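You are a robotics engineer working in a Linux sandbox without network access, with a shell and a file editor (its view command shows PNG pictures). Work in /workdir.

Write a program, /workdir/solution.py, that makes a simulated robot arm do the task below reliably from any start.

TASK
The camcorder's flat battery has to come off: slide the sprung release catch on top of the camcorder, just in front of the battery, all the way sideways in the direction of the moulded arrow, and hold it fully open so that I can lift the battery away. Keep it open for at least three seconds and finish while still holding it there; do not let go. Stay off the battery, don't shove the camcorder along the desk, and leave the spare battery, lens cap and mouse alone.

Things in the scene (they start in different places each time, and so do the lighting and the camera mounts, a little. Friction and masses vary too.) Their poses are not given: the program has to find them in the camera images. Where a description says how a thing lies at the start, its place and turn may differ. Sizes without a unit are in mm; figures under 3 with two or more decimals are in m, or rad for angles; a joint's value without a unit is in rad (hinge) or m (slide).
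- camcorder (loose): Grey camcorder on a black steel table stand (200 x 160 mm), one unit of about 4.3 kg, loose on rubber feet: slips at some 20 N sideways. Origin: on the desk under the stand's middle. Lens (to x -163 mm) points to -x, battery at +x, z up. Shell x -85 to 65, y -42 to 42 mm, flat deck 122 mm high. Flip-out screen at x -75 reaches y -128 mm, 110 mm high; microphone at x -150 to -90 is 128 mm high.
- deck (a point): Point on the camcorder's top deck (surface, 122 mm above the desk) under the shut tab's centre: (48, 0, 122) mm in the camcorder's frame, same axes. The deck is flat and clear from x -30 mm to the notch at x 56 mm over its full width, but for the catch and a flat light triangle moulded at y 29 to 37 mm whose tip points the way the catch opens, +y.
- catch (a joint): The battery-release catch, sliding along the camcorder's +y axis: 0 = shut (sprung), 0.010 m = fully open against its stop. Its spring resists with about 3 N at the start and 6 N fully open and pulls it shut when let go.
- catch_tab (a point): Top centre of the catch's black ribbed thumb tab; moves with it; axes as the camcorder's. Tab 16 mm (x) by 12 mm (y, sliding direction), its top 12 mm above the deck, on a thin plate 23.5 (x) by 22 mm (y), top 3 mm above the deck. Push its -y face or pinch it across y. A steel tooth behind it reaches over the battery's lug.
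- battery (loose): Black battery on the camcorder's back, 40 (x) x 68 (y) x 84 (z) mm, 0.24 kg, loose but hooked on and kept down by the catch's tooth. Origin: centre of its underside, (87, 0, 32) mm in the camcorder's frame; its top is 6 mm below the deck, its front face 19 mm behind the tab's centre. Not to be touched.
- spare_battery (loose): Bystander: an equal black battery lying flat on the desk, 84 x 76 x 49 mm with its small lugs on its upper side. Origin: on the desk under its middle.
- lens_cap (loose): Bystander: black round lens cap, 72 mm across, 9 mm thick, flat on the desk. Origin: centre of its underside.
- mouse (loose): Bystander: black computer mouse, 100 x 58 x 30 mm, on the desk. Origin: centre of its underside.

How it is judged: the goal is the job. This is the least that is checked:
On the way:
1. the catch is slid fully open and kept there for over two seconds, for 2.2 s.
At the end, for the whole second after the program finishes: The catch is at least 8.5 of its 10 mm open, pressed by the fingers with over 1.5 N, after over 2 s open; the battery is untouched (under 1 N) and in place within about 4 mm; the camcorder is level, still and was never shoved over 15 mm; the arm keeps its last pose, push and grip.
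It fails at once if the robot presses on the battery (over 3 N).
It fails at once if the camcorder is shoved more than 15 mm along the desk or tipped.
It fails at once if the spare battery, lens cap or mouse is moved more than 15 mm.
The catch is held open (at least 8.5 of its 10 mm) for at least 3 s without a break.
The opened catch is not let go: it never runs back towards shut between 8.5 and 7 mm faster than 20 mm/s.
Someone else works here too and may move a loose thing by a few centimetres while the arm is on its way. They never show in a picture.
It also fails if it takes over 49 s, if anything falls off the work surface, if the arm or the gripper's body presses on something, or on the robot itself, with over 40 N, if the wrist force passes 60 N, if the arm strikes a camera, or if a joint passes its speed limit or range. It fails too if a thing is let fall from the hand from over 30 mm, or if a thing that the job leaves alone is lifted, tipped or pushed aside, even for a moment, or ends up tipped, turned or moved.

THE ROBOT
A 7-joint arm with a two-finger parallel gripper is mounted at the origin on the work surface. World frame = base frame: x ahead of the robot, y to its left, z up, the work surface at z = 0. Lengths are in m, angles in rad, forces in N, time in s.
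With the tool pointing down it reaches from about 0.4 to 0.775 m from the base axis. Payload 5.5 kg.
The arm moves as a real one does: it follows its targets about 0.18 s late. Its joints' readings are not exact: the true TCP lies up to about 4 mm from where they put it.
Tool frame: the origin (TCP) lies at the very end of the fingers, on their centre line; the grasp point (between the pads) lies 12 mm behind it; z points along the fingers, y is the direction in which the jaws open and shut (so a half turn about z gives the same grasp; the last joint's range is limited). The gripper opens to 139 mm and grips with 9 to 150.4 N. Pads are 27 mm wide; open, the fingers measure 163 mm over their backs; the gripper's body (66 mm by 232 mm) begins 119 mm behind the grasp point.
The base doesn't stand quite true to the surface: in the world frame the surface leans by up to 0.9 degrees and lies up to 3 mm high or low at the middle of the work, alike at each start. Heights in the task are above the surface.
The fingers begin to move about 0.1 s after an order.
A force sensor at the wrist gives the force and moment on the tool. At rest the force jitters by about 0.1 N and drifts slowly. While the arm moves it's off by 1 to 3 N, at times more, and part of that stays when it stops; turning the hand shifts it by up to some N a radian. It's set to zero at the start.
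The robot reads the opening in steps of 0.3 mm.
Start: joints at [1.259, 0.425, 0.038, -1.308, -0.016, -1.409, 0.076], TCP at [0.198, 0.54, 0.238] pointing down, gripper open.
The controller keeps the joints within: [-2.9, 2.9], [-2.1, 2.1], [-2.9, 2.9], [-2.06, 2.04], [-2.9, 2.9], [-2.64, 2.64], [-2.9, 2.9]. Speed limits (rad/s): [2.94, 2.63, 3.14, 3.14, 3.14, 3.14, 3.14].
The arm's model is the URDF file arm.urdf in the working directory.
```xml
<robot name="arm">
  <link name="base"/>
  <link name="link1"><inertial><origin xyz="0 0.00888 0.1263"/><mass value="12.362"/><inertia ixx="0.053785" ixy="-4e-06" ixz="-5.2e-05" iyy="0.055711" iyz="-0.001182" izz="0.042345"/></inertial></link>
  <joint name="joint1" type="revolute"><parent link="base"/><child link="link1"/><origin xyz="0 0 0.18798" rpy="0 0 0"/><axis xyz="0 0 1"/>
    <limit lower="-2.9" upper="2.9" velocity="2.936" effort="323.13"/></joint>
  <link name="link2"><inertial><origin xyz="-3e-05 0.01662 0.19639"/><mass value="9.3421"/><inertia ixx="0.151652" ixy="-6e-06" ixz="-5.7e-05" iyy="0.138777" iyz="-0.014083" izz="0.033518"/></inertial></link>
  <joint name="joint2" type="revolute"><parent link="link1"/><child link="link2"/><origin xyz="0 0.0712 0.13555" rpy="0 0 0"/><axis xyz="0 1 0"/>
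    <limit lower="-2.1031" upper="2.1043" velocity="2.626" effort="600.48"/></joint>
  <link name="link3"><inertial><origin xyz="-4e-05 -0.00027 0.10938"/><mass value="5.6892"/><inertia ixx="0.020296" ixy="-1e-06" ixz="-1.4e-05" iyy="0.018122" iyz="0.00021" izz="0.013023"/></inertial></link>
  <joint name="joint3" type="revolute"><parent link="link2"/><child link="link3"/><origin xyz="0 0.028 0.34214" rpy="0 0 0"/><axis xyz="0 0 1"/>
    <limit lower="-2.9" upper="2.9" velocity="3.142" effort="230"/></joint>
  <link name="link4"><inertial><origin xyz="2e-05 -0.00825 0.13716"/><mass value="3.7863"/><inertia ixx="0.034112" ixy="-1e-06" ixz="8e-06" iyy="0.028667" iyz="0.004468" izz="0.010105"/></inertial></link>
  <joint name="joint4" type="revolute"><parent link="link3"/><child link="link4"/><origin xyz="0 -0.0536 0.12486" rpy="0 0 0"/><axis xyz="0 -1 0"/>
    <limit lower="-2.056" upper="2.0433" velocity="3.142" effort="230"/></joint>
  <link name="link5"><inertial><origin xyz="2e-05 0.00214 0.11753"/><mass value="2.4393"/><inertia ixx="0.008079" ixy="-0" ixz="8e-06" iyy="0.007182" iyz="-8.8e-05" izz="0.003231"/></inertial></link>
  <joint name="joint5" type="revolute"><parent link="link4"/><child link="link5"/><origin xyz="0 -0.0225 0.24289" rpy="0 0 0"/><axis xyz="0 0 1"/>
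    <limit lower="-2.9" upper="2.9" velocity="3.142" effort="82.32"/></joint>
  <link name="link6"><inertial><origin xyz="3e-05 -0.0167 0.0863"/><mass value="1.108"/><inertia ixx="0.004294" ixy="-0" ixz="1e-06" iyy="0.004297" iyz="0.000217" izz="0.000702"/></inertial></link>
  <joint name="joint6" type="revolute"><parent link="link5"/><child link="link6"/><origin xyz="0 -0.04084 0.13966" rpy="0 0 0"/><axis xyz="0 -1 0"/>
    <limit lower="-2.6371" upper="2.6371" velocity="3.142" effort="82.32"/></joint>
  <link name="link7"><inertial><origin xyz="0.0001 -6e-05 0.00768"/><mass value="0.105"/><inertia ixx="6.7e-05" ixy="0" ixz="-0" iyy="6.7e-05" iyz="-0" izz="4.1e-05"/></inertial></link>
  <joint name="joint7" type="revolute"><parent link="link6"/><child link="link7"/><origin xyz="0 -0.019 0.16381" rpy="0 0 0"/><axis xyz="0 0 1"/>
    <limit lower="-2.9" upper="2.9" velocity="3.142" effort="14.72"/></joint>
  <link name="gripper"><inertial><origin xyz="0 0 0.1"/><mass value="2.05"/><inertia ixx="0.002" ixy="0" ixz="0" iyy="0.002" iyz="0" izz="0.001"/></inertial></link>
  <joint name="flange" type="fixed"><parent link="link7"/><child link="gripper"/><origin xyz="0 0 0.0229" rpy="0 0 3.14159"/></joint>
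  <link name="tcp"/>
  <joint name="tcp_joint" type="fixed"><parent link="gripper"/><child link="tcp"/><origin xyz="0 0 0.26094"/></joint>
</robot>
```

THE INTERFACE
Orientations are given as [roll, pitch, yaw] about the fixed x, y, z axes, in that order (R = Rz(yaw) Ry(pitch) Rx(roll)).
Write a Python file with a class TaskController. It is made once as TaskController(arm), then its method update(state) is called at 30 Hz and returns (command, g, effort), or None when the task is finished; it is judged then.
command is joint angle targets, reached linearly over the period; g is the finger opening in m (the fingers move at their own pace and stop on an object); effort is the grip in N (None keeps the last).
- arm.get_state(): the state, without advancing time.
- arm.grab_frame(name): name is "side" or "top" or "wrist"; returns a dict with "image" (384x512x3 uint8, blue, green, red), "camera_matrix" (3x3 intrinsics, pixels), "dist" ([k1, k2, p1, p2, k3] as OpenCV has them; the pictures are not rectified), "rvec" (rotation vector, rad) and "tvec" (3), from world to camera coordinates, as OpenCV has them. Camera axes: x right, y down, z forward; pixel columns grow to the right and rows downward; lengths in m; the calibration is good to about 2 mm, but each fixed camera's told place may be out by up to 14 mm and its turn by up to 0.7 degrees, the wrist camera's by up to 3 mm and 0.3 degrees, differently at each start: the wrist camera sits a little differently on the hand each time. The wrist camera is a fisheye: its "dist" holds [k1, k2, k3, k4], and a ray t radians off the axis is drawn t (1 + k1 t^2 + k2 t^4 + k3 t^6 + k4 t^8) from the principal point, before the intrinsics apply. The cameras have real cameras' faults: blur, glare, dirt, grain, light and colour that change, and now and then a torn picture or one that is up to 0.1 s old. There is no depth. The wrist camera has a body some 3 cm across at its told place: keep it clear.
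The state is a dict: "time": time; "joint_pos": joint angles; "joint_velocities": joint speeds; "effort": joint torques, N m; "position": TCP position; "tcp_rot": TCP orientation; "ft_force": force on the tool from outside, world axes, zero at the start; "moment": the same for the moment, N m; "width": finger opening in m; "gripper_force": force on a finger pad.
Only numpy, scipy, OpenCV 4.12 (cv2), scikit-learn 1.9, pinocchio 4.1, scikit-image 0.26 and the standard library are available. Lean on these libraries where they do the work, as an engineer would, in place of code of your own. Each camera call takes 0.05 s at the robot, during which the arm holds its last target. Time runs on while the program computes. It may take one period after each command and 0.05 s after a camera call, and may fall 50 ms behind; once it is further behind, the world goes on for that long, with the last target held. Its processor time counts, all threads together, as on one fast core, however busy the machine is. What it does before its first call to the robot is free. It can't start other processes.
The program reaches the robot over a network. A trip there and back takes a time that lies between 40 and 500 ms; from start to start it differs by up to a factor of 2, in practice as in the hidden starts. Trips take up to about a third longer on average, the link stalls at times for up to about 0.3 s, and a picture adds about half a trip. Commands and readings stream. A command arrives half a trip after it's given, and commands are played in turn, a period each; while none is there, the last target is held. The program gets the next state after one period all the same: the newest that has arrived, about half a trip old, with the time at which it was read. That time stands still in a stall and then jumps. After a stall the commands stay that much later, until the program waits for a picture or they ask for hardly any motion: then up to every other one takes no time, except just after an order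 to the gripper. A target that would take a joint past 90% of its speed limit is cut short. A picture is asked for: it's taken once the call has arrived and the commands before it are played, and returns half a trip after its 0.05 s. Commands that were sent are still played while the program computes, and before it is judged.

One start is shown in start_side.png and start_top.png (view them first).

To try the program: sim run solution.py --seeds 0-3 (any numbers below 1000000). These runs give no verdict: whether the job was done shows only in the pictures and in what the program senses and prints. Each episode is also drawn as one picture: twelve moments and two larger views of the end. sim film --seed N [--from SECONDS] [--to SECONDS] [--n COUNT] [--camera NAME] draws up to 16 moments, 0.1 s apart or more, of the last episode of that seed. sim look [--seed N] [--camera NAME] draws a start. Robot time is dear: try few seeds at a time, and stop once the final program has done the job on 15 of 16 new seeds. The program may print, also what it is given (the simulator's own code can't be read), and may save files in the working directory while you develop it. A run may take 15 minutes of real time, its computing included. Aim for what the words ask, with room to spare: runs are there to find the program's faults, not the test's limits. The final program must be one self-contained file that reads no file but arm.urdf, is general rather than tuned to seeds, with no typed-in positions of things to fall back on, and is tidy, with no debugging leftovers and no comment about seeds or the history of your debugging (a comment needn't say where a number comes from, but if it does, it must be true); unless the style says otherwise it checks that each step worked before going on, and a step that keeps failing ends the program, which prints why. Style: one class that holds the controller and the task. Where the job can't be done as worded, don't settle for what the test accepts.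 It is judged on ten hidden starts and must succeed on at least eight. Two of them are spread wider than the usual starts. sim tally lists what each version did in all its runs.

View /workdir/start_side.png

View /workdir/start_top.png

```bash
cd /workdir; ls -la; sim --help; sim run --help; sim look --help; sim film --help; nproc; python -c "import matplotlib; print(matplotlib.__version__)"
```

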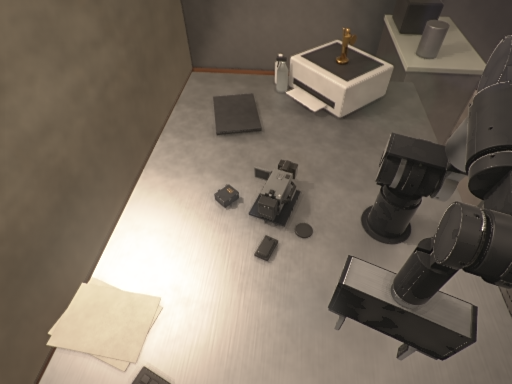

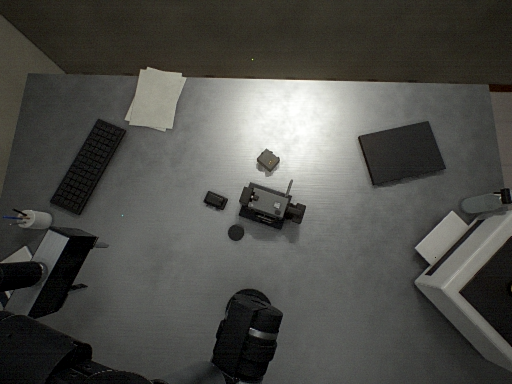

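```text
total 496
drwxr-xr-x  3 agent agent   4096 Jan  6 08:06 .
drwxr-xr-x 23 root  root    4096 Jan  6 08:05 ..
-rw-r--r--  1 agent agent   3478 Jan  1  1970 arm.urdf
drwxr-xr-x  2 agent agent   4096 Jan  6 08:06 pics
-rw-r--r--  1 agent agent 193221 Jan  1  1970 start_side.png
-rw-r--r--  1 agent agent 294443 Jan  1  1970 start_top.png
usage: sim [-h] {run,look,film,tally} ...

positional arguments:
  {run,look,film,tally}

options:
  -h, --help            show this help message and exit
usage: sim run [-h] [--seeds SEEDS] [--film] program

positional arguments:
  program

options:
  -h, --help     show this help message and exit
  --seeds SEEDS
  --film
usage: sim look [-h] [--seed SEED] [--camera CAMERA]

options:
  -h, --help       show this help message and exit
  --seed SEED
  --camera CAMERA
usage: sim film [-h] [--seed SEED] [--from START] [--to STOP] [--n N]
                [--camera CAMERA]

options:
  -h, --help       show this help message and exit
  --seed SEED
  --from START
  --to STOP
  --n N
  --camera CAMERA
4
Traceback (most recent call last):
  File "<string>", line 1, in <module>
    import matplotlib; print(matplotlib.__version__)
    ^^^^^^^^^^^^^^^^^
ModuleNotFoundError: No module named 'matplotlib'
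```

```bash
cd /workdir; ls pics; cat arm.urdf | tail -8; for s in 0 1 2 3 4 5; do sim look --seed $s --camera top; done; sim look --seed 0 --camera wrist; sim look --seed 0; ls pics
```

```text
  <link name="link7"><inertial><origin xyz="0.0001 -6e-05 0.00768"/><mass value="0.105"/><inertia ixx="6.7e-05" ixy="0" ixz="-0" iyy="6.7e-05" iyz="-0" izz="4.1e-05"/></inertial></link>
  <joint name="joint7" type="revolute"><parent link="link6"/><child link="link7"/><origin xyz="0 -0.019 0.16381" rpy="0 0 0"/><axis xyz="0 0 1"/>
    <limit lower="-2.9" upper="2.9" velocity="3.142" effort="14.72"/></joint>
  <link name="gripper"><inertial><origin xyz="0 0 0.1"/><mass value="2.05"/><inertia ixx="0.002" ixy="0" ixz="0" iyy="0.002" iyz="0" izz="0.001"/></inertial></link>
  <joint name="flange" type="fixed"><parent link="link7"/><child link="gripper"/><origin xyz="0 0 0.0229" rpy="0 0 3.14159"/></joint>
  <link name="tcp"/>
  <joint name="tcp_joint" type="fixed"><parent link="gripper"/><child link="tcp"/><origin xyz="0 0 0.26094"/></joint>
</robot>picture: /workdir/pics/look_1.png
picture: /workdir/pics/look_2.png
picture: /workdir/pics/look_3.png
picture: /workdir/pics/look_4.png
picture: /workdir/pics/look_5.png
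picture: /workdir/pics/look_6.png
picture: /workdir/pics/look_7.png
picture: /workdir/pics/look_8.png
look_1.png
look_2.png
look_3.png
look_4.png
look_5.png
look_6.png
look_7.png
look_8.png
```

```bash
cd /workdir; python -c "
import cv2,numpy as np
im=[cv2.imread(f'pics/look_{i}.png') for i in range(1,9)]
print([i.shape for i in im])
cv2.imwrite('m.png',np.vstack([np.hstack(im[:3]),np.hstack(im[3:6])]))
"
```

View /workdir/m.png

View /workdir/pics/look_7.png

```text
[(384, 512, 3), (384, 512, 3), (384, 512, 3), (384, 512, 3), (384, 512, 3), (384, 512, 3), (384, 512, 3), (384, 512, 3)]
```

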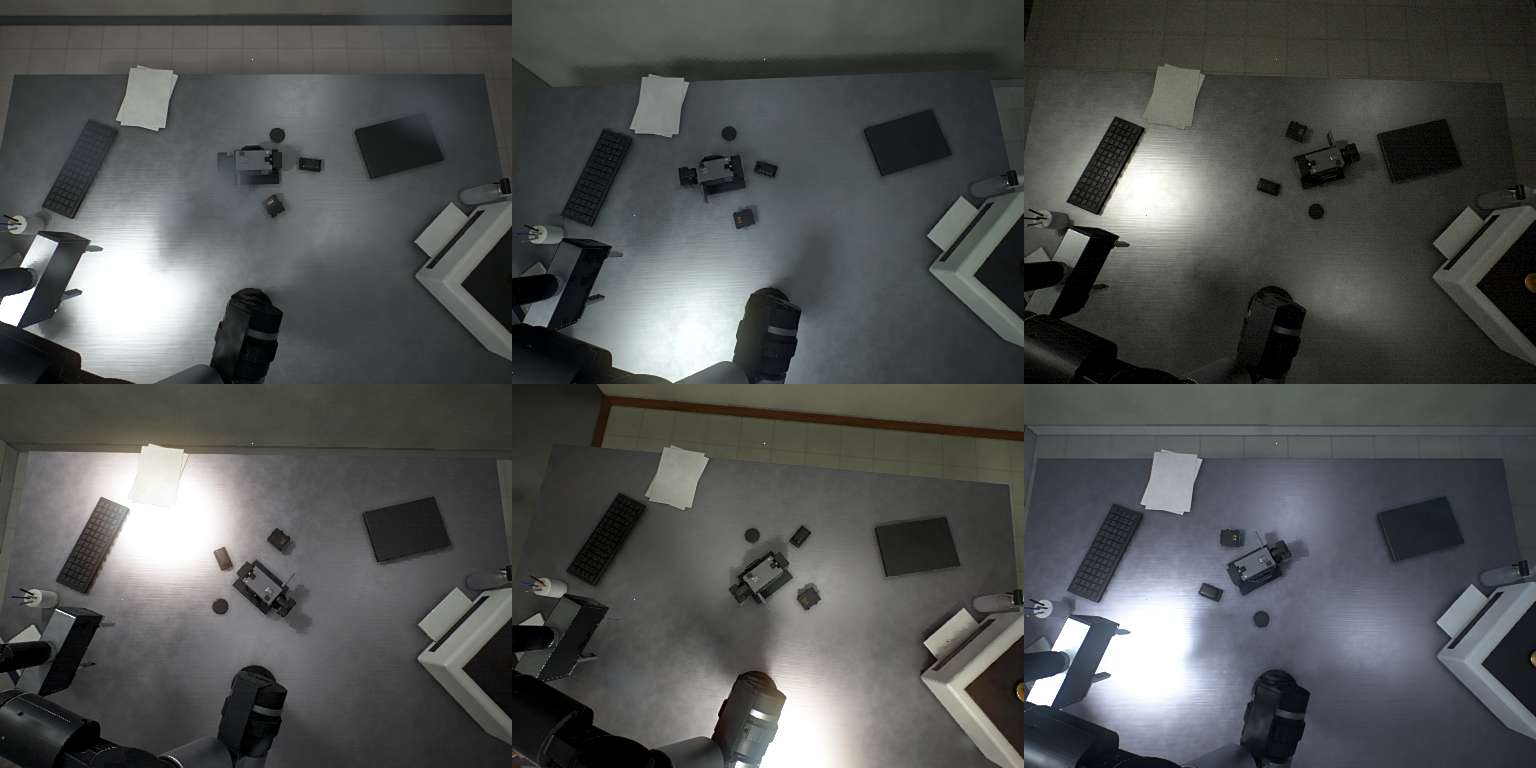

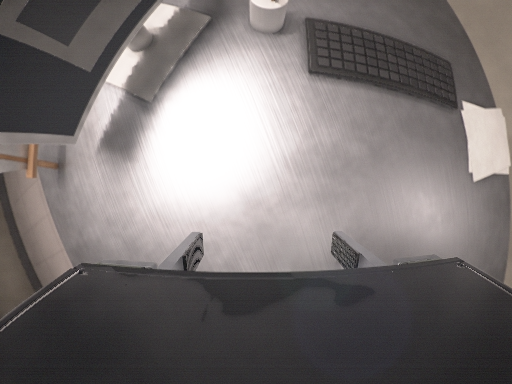

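```bash
cd /workdir; mkdir -p dev data; cat > dev/p0.py <<'E'
import numpy as np, pickle, cv2, time, os
class TaskController:
    def __init__(s, arm):
        s.arm=arm
        st=arm.get_state(); print(st)
        d={'st':st}
        for n in ('top','side','wrist'):
            f=arm.grab_frame(n); d[n]=f
            R=cv2.Rodrigues(np.array(f['rvec'],float))[0]
            print(n,{k:v for k,v in f.items() if k!='image'}, -R.T@np.ravel(f['tvec']),R, arm.get_state()['time'])
        pickle.dump(d,open(f'/workdir/data/p0_{time.time_ns()}.pkl','wb'))
    def update(s,st): return None
E
sim run dev/p0.py --seeds 0; ls data
```

```text
seed 0: ran (1.77 s)
  peaks (forces smoothed over 0.04 s; joint_speed as a share of its limit): {'wrist_N': 0.04, 'joint_speed': 0.0}
  printed:
    {'time': 0.0, 'joint_pos': array([ 1.25859846,  0.42478286,  0.03767172, -1.30832294, -0.0155358 ,
           -1.408808  ,  0.07640286]), 'joint_velocities': array([-0.00368625, -0.00168054, -0.00308449,  0.0001414 ,  0.00169626,
            0.00580294,  0.00066131]), 'effort': array([ 1.95577164e-02, -7.25440567e+01, -3.04704438e+00,  2.86464161e+01,
           -1.84083900e+00, -1.51952081e-02,  3.89057033e-03]), 'position': array([0.19802261, 0.53981208, 0.23847313]), 'tcp_rot': array([-3.14140586e+00,  4.94094350e-05,  1.21902849e+00]), 'ft_force': array([0., 0., 0.]), 'moment': array([-0.00300176, -0.00194165, -0.00451512]), 'gripper_force': 0.0, 'width': 0.138846}
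    top {'camera_matrix': array([[277.584     ,   0.        , 257.54266667],
           [  0.        , 277.584     , 188.236     ],
           [  0.        ,   0.        ,   1.        ]]), 'dist': array([0., 0., 0., 0., 0.]), 'rvec': array([ 2.10567004, -2.13397463,  0.20038246]), 'tvec': array([-0.02876005,  0.52251493,  1.14848825])} [ 0.29436259 -0.03740134  1.22671352] [[-0.01297516 -0.9999081  -0.00392794]
     [-0.9816978   0.0134851  -0.1899673 ]
     [ 0.19000281  0.0013912  -0.98178256]] 0.1
    side {'camera_matrix': array([[313.576,   0.   , 259.348],
           [  0.   , 313.208, 194.332],
           [  0.   ,   0.   ,   1.   ]]), 'dist': array([-5.293e-02,  5.821e-02,  7.000e-05,  2.400e-04, -1.911e-02]), 'rvec': array([ 0.19698132, -2.90200175,  1.1088452 ]), 'tvec': array([0.49557287, 0.13976759, 1.23386279])} [0.4178084  0.77742117 1.00428944] [[-0.99158052 -0.12819215  0.01829861]
     [-0.10773147  0.73826959 -0.66584678]
     [ 0.07184702 -0.66221203 -0.74586408]] 0.25
    wrist {'camera_matrix': array([[239.2704,   0.    , 253.4808],
           [  0.    , 239.3408, 218.668 ],
           [  0.    ,   0.    ,   1.    ]]), 'dist': array([-0.02293,  0.00081, -0.00123, -0.00019]), 'rvec': array([-2.87686925,  0.51065639,  0.05553401]), 'tvec': array([0.01392059, 0.53240816, 0.61224089])} [0.21160549 0.61938665 0.47966075] [[ 0.93894861 -0.34405585  0.00103475]
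     [-0.33579052 -0.91572841  0.22064951]
     [-0.07496821 -0.20752601 -0.97535262]] 0.4417
1 run
p0_1799222860935437309.pkl
```

```bash
cd /workdir; cat > dev/base.py <<'E'
import numpy as np, pickle, cv2, time, os
import pinocchio as pin
from scipy.spatial.transform import Rotation
DT=1/30
class Base:
    def __init__(s, arm):
        s.arm=arm
        s.model=pin.buildModelFromUrdf('/workdir/arm.urdf'); s.data=s.model.createData(); s.fid=s.model.getFrameId('tcp')
        s.st=arm.get_state(); s.q=np.array(s.st['joint_pos']); s.g=0.139; s.eff=40
        p,R=s.fk(s.q); s.p=p; s.yaw=np.arctan2(R[1,0],R[0,0])
        s.log=[]; s.frames=[]
        s.gen=s.run()
    def fk(s,q):
        pin.framesForwardKinematics(s.model,s.data,q); M=s.data.oMf[s.fid]; return M.translation.copy(),M.rotation.copy()
    def ik(s,p,yaw,q):
        Rd=Rotation.from_euler('xyz',[np.pi,0,yaw]).as_matrix(); q=q.copy()
        for i in range(20):
            pc,R=s.fk(q); e=np.r_[p-pc,pin.log3(Rd@R.T)]
            if np.abs(e).max()<1e-6: break
            J=pin.computeFrameJacobian(s.model,s.data,q,s.fid,pin.LOCAL_WORLD_ALIGNED); J[:,2]=0
            q+=J.T@np.linalg.solve(J@J.T+1e-6*np.eye(6),e)
        return q
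    def movej(s,p,yaw,T):
        q0=s.q.copy(); q1=q0
        for a in np.linspace(0,1,10): q1=s.ik(s.p+a*(p-s.p),s.yaw+a*(yaw-s.yaw),q1)
        n=int(T/DT)
        for i in range(1,n+1):
            a=i/n; a=a**3*(10-15*a+6*a*a); s.q=q0+a*(q1-q0); yield
        s.p=np.array(p,float); s.yaw=yaw
    def move(s,p,yaw,T,lin=False):
        p0,y0=s.p.copy(),s.yaw; n=int(T/DT)
        for i in range(1,n+1):
            a=i/n
            if not lin: a=a**3*(10-15*a+6*a*a)
            s.p=p0+a*(np.array(p)-p0); s.yaw=y0+a*(yaw-y0); s.q=s.ik(s.p,s.yaw,s.q); yield
    def wait(s,T):
        for i in range(int(T/DT)): yield
    def snap(s,n,tag=''):
        f=s.arm.grab_frame(n); f['name']=n; f['tag']=tag; f['st']=s.arm.get_state(); f['q']=s.q.copy(); s.frames.append(f); return f
    def update(s,st):
        s.st=st; s.log.append(dict(st,cmd=s.p.copy(),qc=s.q.copy()))
        try: next(s.gen)
        except StopIteration:
            pickle.dump(dict(log=s.log,frames=s.frames),open(f'/workdir/data/{s.name}_{time.time_ns()}.pkl','wb')); return None
        return s.q.copy(),s.g,s.eff
E
cat dev/base.py > dev/p1.py; cat >> dev/p1.py <<'E'
class TaskController(Base):
    name='p1'
    def run(s):
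        f=s.snap('top'); s.snap('side')
        s.g=0
        yield from s.movej(np.array([0.52,0,0.33]),0,2.5); yield from s.wait(0.6)
        s.snap('wrist'); s.snap('wrist')
        K=f['camera_matrix'];R=cv2.Rodrigues(f['rvec'])[0];C=-R.T@f['tvec']
        d=R.T@np.linalg.solve(K,[272,160,1]); P=C+d*(0.122-C[2])/d[2]; print(P)
        yield from s.movej(np.r_[P[:2],0.25],np.pi/2,2); yield from s.wait(0.6); s.snap('wrist')
        yield from s.move(np.r_[P[:2],0.165],np.pi/2,1); yield from s.wait(0.6)
        for i in range(6): s.snap('wrist')
        s.snap('side')
        s.g=0.05
        yield from s.move(np.r_[P[0]-0.05,P[1]+0.02,0.165],np.pi/2,1); yield from s.wait(0.6)
        for i in range(3): s.snap('wrist')
        yield from s.movej(np.r_[P[:2],0.165],-np.pi/2,3); yield from s.wait(0.6)
        for i in range(3): s.snap('wrist')
        print(s.q)
E
sim run dev/p1.py --seeds 0; python -c "
import pickle,glob,cv2,numpy as np
d=pickle.load(open(sorted(glob.glob('data/p1*'))[-1],'rb'));F=d['frames']
for i,f in enumerate(F): print(i,f['name'],f['st']['time'],f['st']['position'],f['st']['width'])
im=[F[i]['image'] for i in (2,4,5,11,12,15)]
cv2.imwrite('m.png',np.vstack([np.hstack(im[:3]),np.hstack(im[3:6])]))
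"
```

View /workdir/m.png

```text
seed 0: ran (16.32 s)
  peaks (forces smoothed over 0.04 s; joint_speed as a share of its limit): {'wrist_N': 1.35, 'joint_speed': 0.61}
  printed:
    [ 0.62622054 -0.09714152  0.122     ]
    [-0.11757674  0.58819074  0.03767172 -1.24153672 -0.0216176  -1.31225054
      1.49009552]
seed 0 drawn, picture: /workdir/pics/film_2_0.png
1 run
0 top 0.1 [0.19802607 0.53981347 0.23847392] 0.138846
1 side 0.25 [0.19802619 0.53981981 0.238477  ] 0.138846
2 wrist 3.5167 [5.19998439e-01 1.69806770e-04 3.29982892e-01] 0.000317
3 wrist 3.65 [5.19996660e-01 6.42270033e-05 3.29988761e-01] 0.000317
4 wrist 6.3833 [ 0.62620762 -0.09698689  0.25003974] 0.000317
5 wrist 8.125 [ 0.62629785 -0.09714758  0.16517463] 0.000317
6 wrist 8.2583 [ 0.62628006 -0.09714691  0.16516381] 0.000317
7 wrist 8.3917 [ 0.6262727  -0.09714527  0.16515654] 0.000317
8 wrist 8.5333 [ 0.62626611 -0.09714581  0.16515135] 0.000317
9 wrist 8.6667 [ 0.62622534 -0.09714526  0.16498686] 0.000317
10 wrist 8.8083 [ 0.62620875 -0.09713717  0.16492738] 0.000317
11 side 8.9333 [ 0.62620865 -0.0971408   0.16492726] 0.000317
12 wrist 10.7083 [ 0.57614436 -0.07721448  0.1646069 ] 0.050086
13 wrist 10.8333 [ 0.57618105 -0.07721812  0.16480538] 0.050086
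14 wrist 10.9833 [ 0.57623606 -0.07720549  0.16499383] 0.050086
15 wrist 14.7083 [ 0.62624085 -0.09711001  0.1650099 ] 0.050086
16 wrist 14.85 [ 0.62623534 -0.09711975  0.16500259] 0.050086
17 wrist 14.9917 [ 0.6262295  -0.09712221  0.16500003] 0.050086
```

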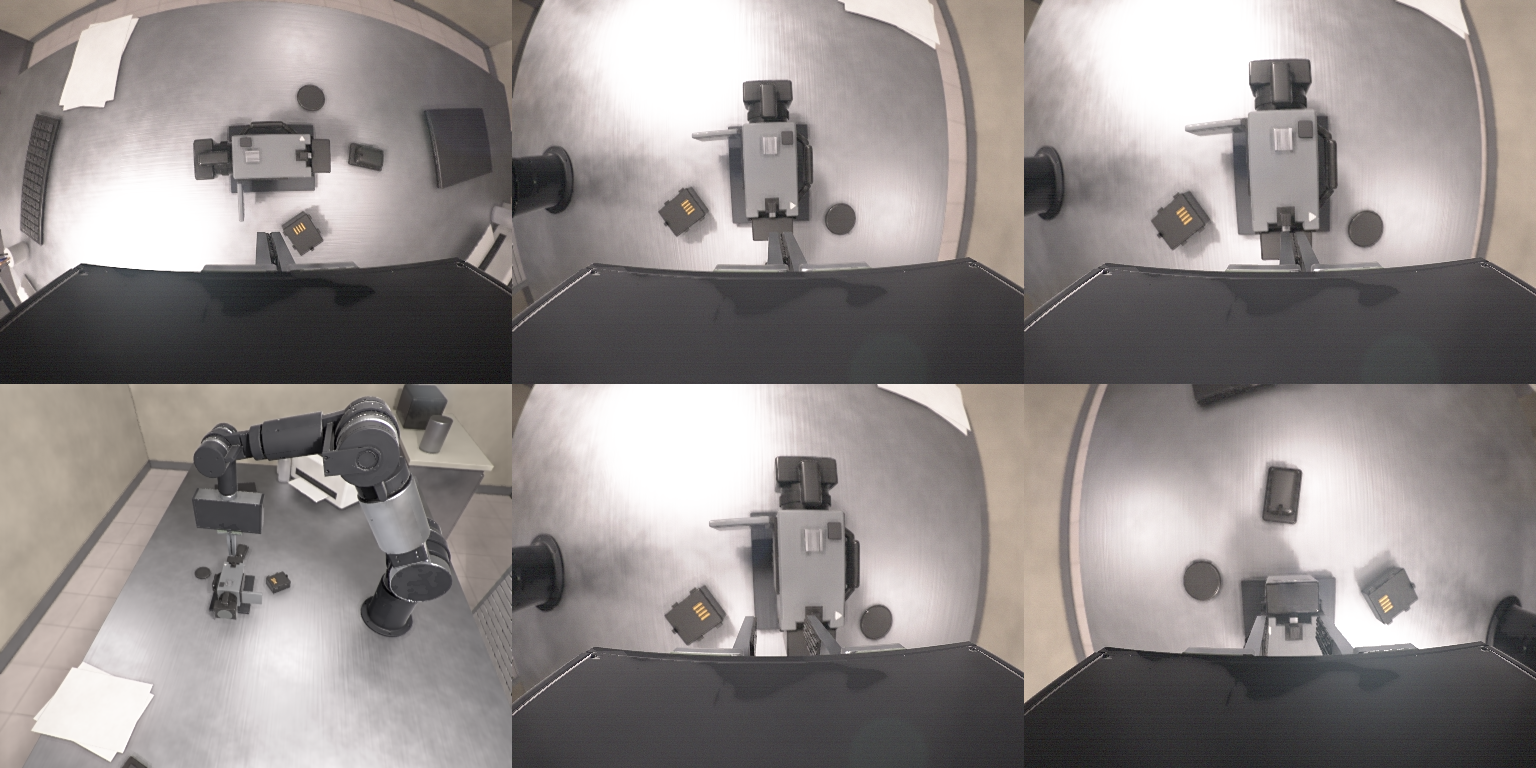

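```bash
cd /workdir; cat > dev/u.py <<'E'
import pickle,glob,cv2,numpy as np
from scipy.spatial.transform import Rotation
def load(p,i=-1): return pickle.load(open(sorted(glob.glob(f'/workdir/data/{p}*'))[i],'rb'))
def proj(f,P):
    P=np.asarray(P,float); sh=P.shape[:-1]
    if len(f['dist'])==4: uv=cv2.fisheye.projectPoints(P.reshape(-1,1,3),f['rvec'],f['tvec'],f['camera_matrix'],f['dist'])[0]
    else: uv=cv2.projectPoints(P.reshape(-1,1,3),f['rvec'],f['tvec'],f['camera_matrix'],f['dist'])[0]
    return uv.reshape(*sh,2)
def rect(f,pose,xr,yr,res,z):
    x=np.arange(xr[0],xr[1],res);y=np.arange(yr[1],yr[0],-res);X,Y=np.meshgrid(x,y)
    c,s=np.cos(pose[2]),np.sin(pose[2])
    uv=proj(f,np.stack([pose[0]+c*X-s*Y,pose[1]+s*X+c*Y,0*X+z],-1)).astype(np.float32)
    return cv2.remap(f['image'],uv[...,0],uv[...,1],cv2.INTER_CUBIC)
def handeye(f):
    R=cv2.Rodrigues(f['rvec'])[0];C=-R.T@f['tvec'];Rt=Rotation.from_euler('xyz',f['st']['tcp_rot']).as_matrix()
    return Rt.T@(C-f['st']['position']),Rotation.from_matrix(Rt.T@R.T).as_euler('xyz',degrees=True)
E
python -c "
from dev.u import *
F=load('p1')['frames']
for f in F:
  if f['name']=='wrist': print(*handeye(f), proj(f,f['st']['position'][None]))
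a=np.mean([F[i]['image'] for i in range(5,11)],0).astype(np.uint8)
im=[cv2.resize(x[100:280,200:330],None,fx=5,fy=5,interpolation=cv2.INTER_CUBIC) for x in (a,F[12]['image'])]
cv2.imwrite('m.png',np.hstack(im))
im=[rect(F[i],(0.626,-0.03,-np.pi/2),(-.12,.12),(-.07,.07),.0004,.122) for i in (2,4,5,12,15,0)]
cv2.imwrite('m2.png',np.vstack([np.hstack(im[:2]),np.hstack(im[2:4]),np.hstack(im[4:])]))
"
```

View /workdir/m.png

View /workdir/m2.png

```text
[ 0.07936537 -0.01484742 -0.24117019] [-1.27464801e+01  7.01388216e-02  8.99562571e+01] [[267.13868402 241.48755725]]
[ 0.07936419 -0.01477353 -0.24117759] [-1.27457955e+01  7.01325830e-02  8.99634427e+01] [[267.07826137 241.48573724]]
[ 0.07937191 -0.01472936 -0.24121263] [-1.27442748e+01  7.06632066e-02  8.99706598e+01] [[267.04210984 241.48710696]]
[ 0.07936196 -0.01470246 -0.24119863] [-1.27459487e+01  7.22612968e-02  8.99686763e+01] [[267.00876363 241.47580906]]
[ 0.07936284 -0.01470655 -0.2411882 ] [-1.27456092e+01  7.11884133e-02  8.99692375e+01] [[267.01812911 241.48099696]]
[ 0.07936283 -0.01471125 -0.24118464] [-1.27455870e+01  7.04092204e-02  8.99693979e+01] [[267.02604105 241.48211505]]
[ 0.07936414 -0.01471203 -0.24118483] [-1.27456843e+01  7.03988626e-02  8.99692137e+01] [[267.02654229 241.4828677 ]]
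[ 0.07936974 -0.01472724 -0.24128927] [-1.27466742e+01  8.00804493e-02  8.99690994e+01] [[266.99670374 241.45247351]]
[ 0.07936276 -0.01471332 -0.24119273] [-1.27458032e+01  7.11733607e-02  8.99694139e+01] [[267.02455237 241.47872455]]
[ 0.07936017 -0.01469622 -0.241192  ] [-1.27462110e+01  7.22094804e-02  8.99694424e+01] [[267.00447436 241.47491533]]
[ 0.07936235 -0.01469098 -0.24105588] [-1.27445174e+01  5.73890747e-02  8.99692175e+01] [[267.06517546 241.52489003]]
[ 0.0793456 -0.0147019 -0.2411096] [-1.27448469e+01  6.26542482e-02  8.99713471e+01] [[267.05478196 241.49189191]]
[ 0.07936124 -0.01471184 -0.24119243] [-1.27461775e+01  6.77565008e-02  8.99695473e+01] [[267.03693935 241.4760622 ]]
[ 0.07936295 -0.01471107 -0.24118265] [-1.27461174e+01  6.93319422e-02  8.99697002e+01] [[267.03064017 241.48059169]]
[ 0.07936491 -0.01471207 -0.24118133] [-1.27457451e+01  6.95522688e-02  8.99697077e+01] [[267.0307576  241.48426737]]
```

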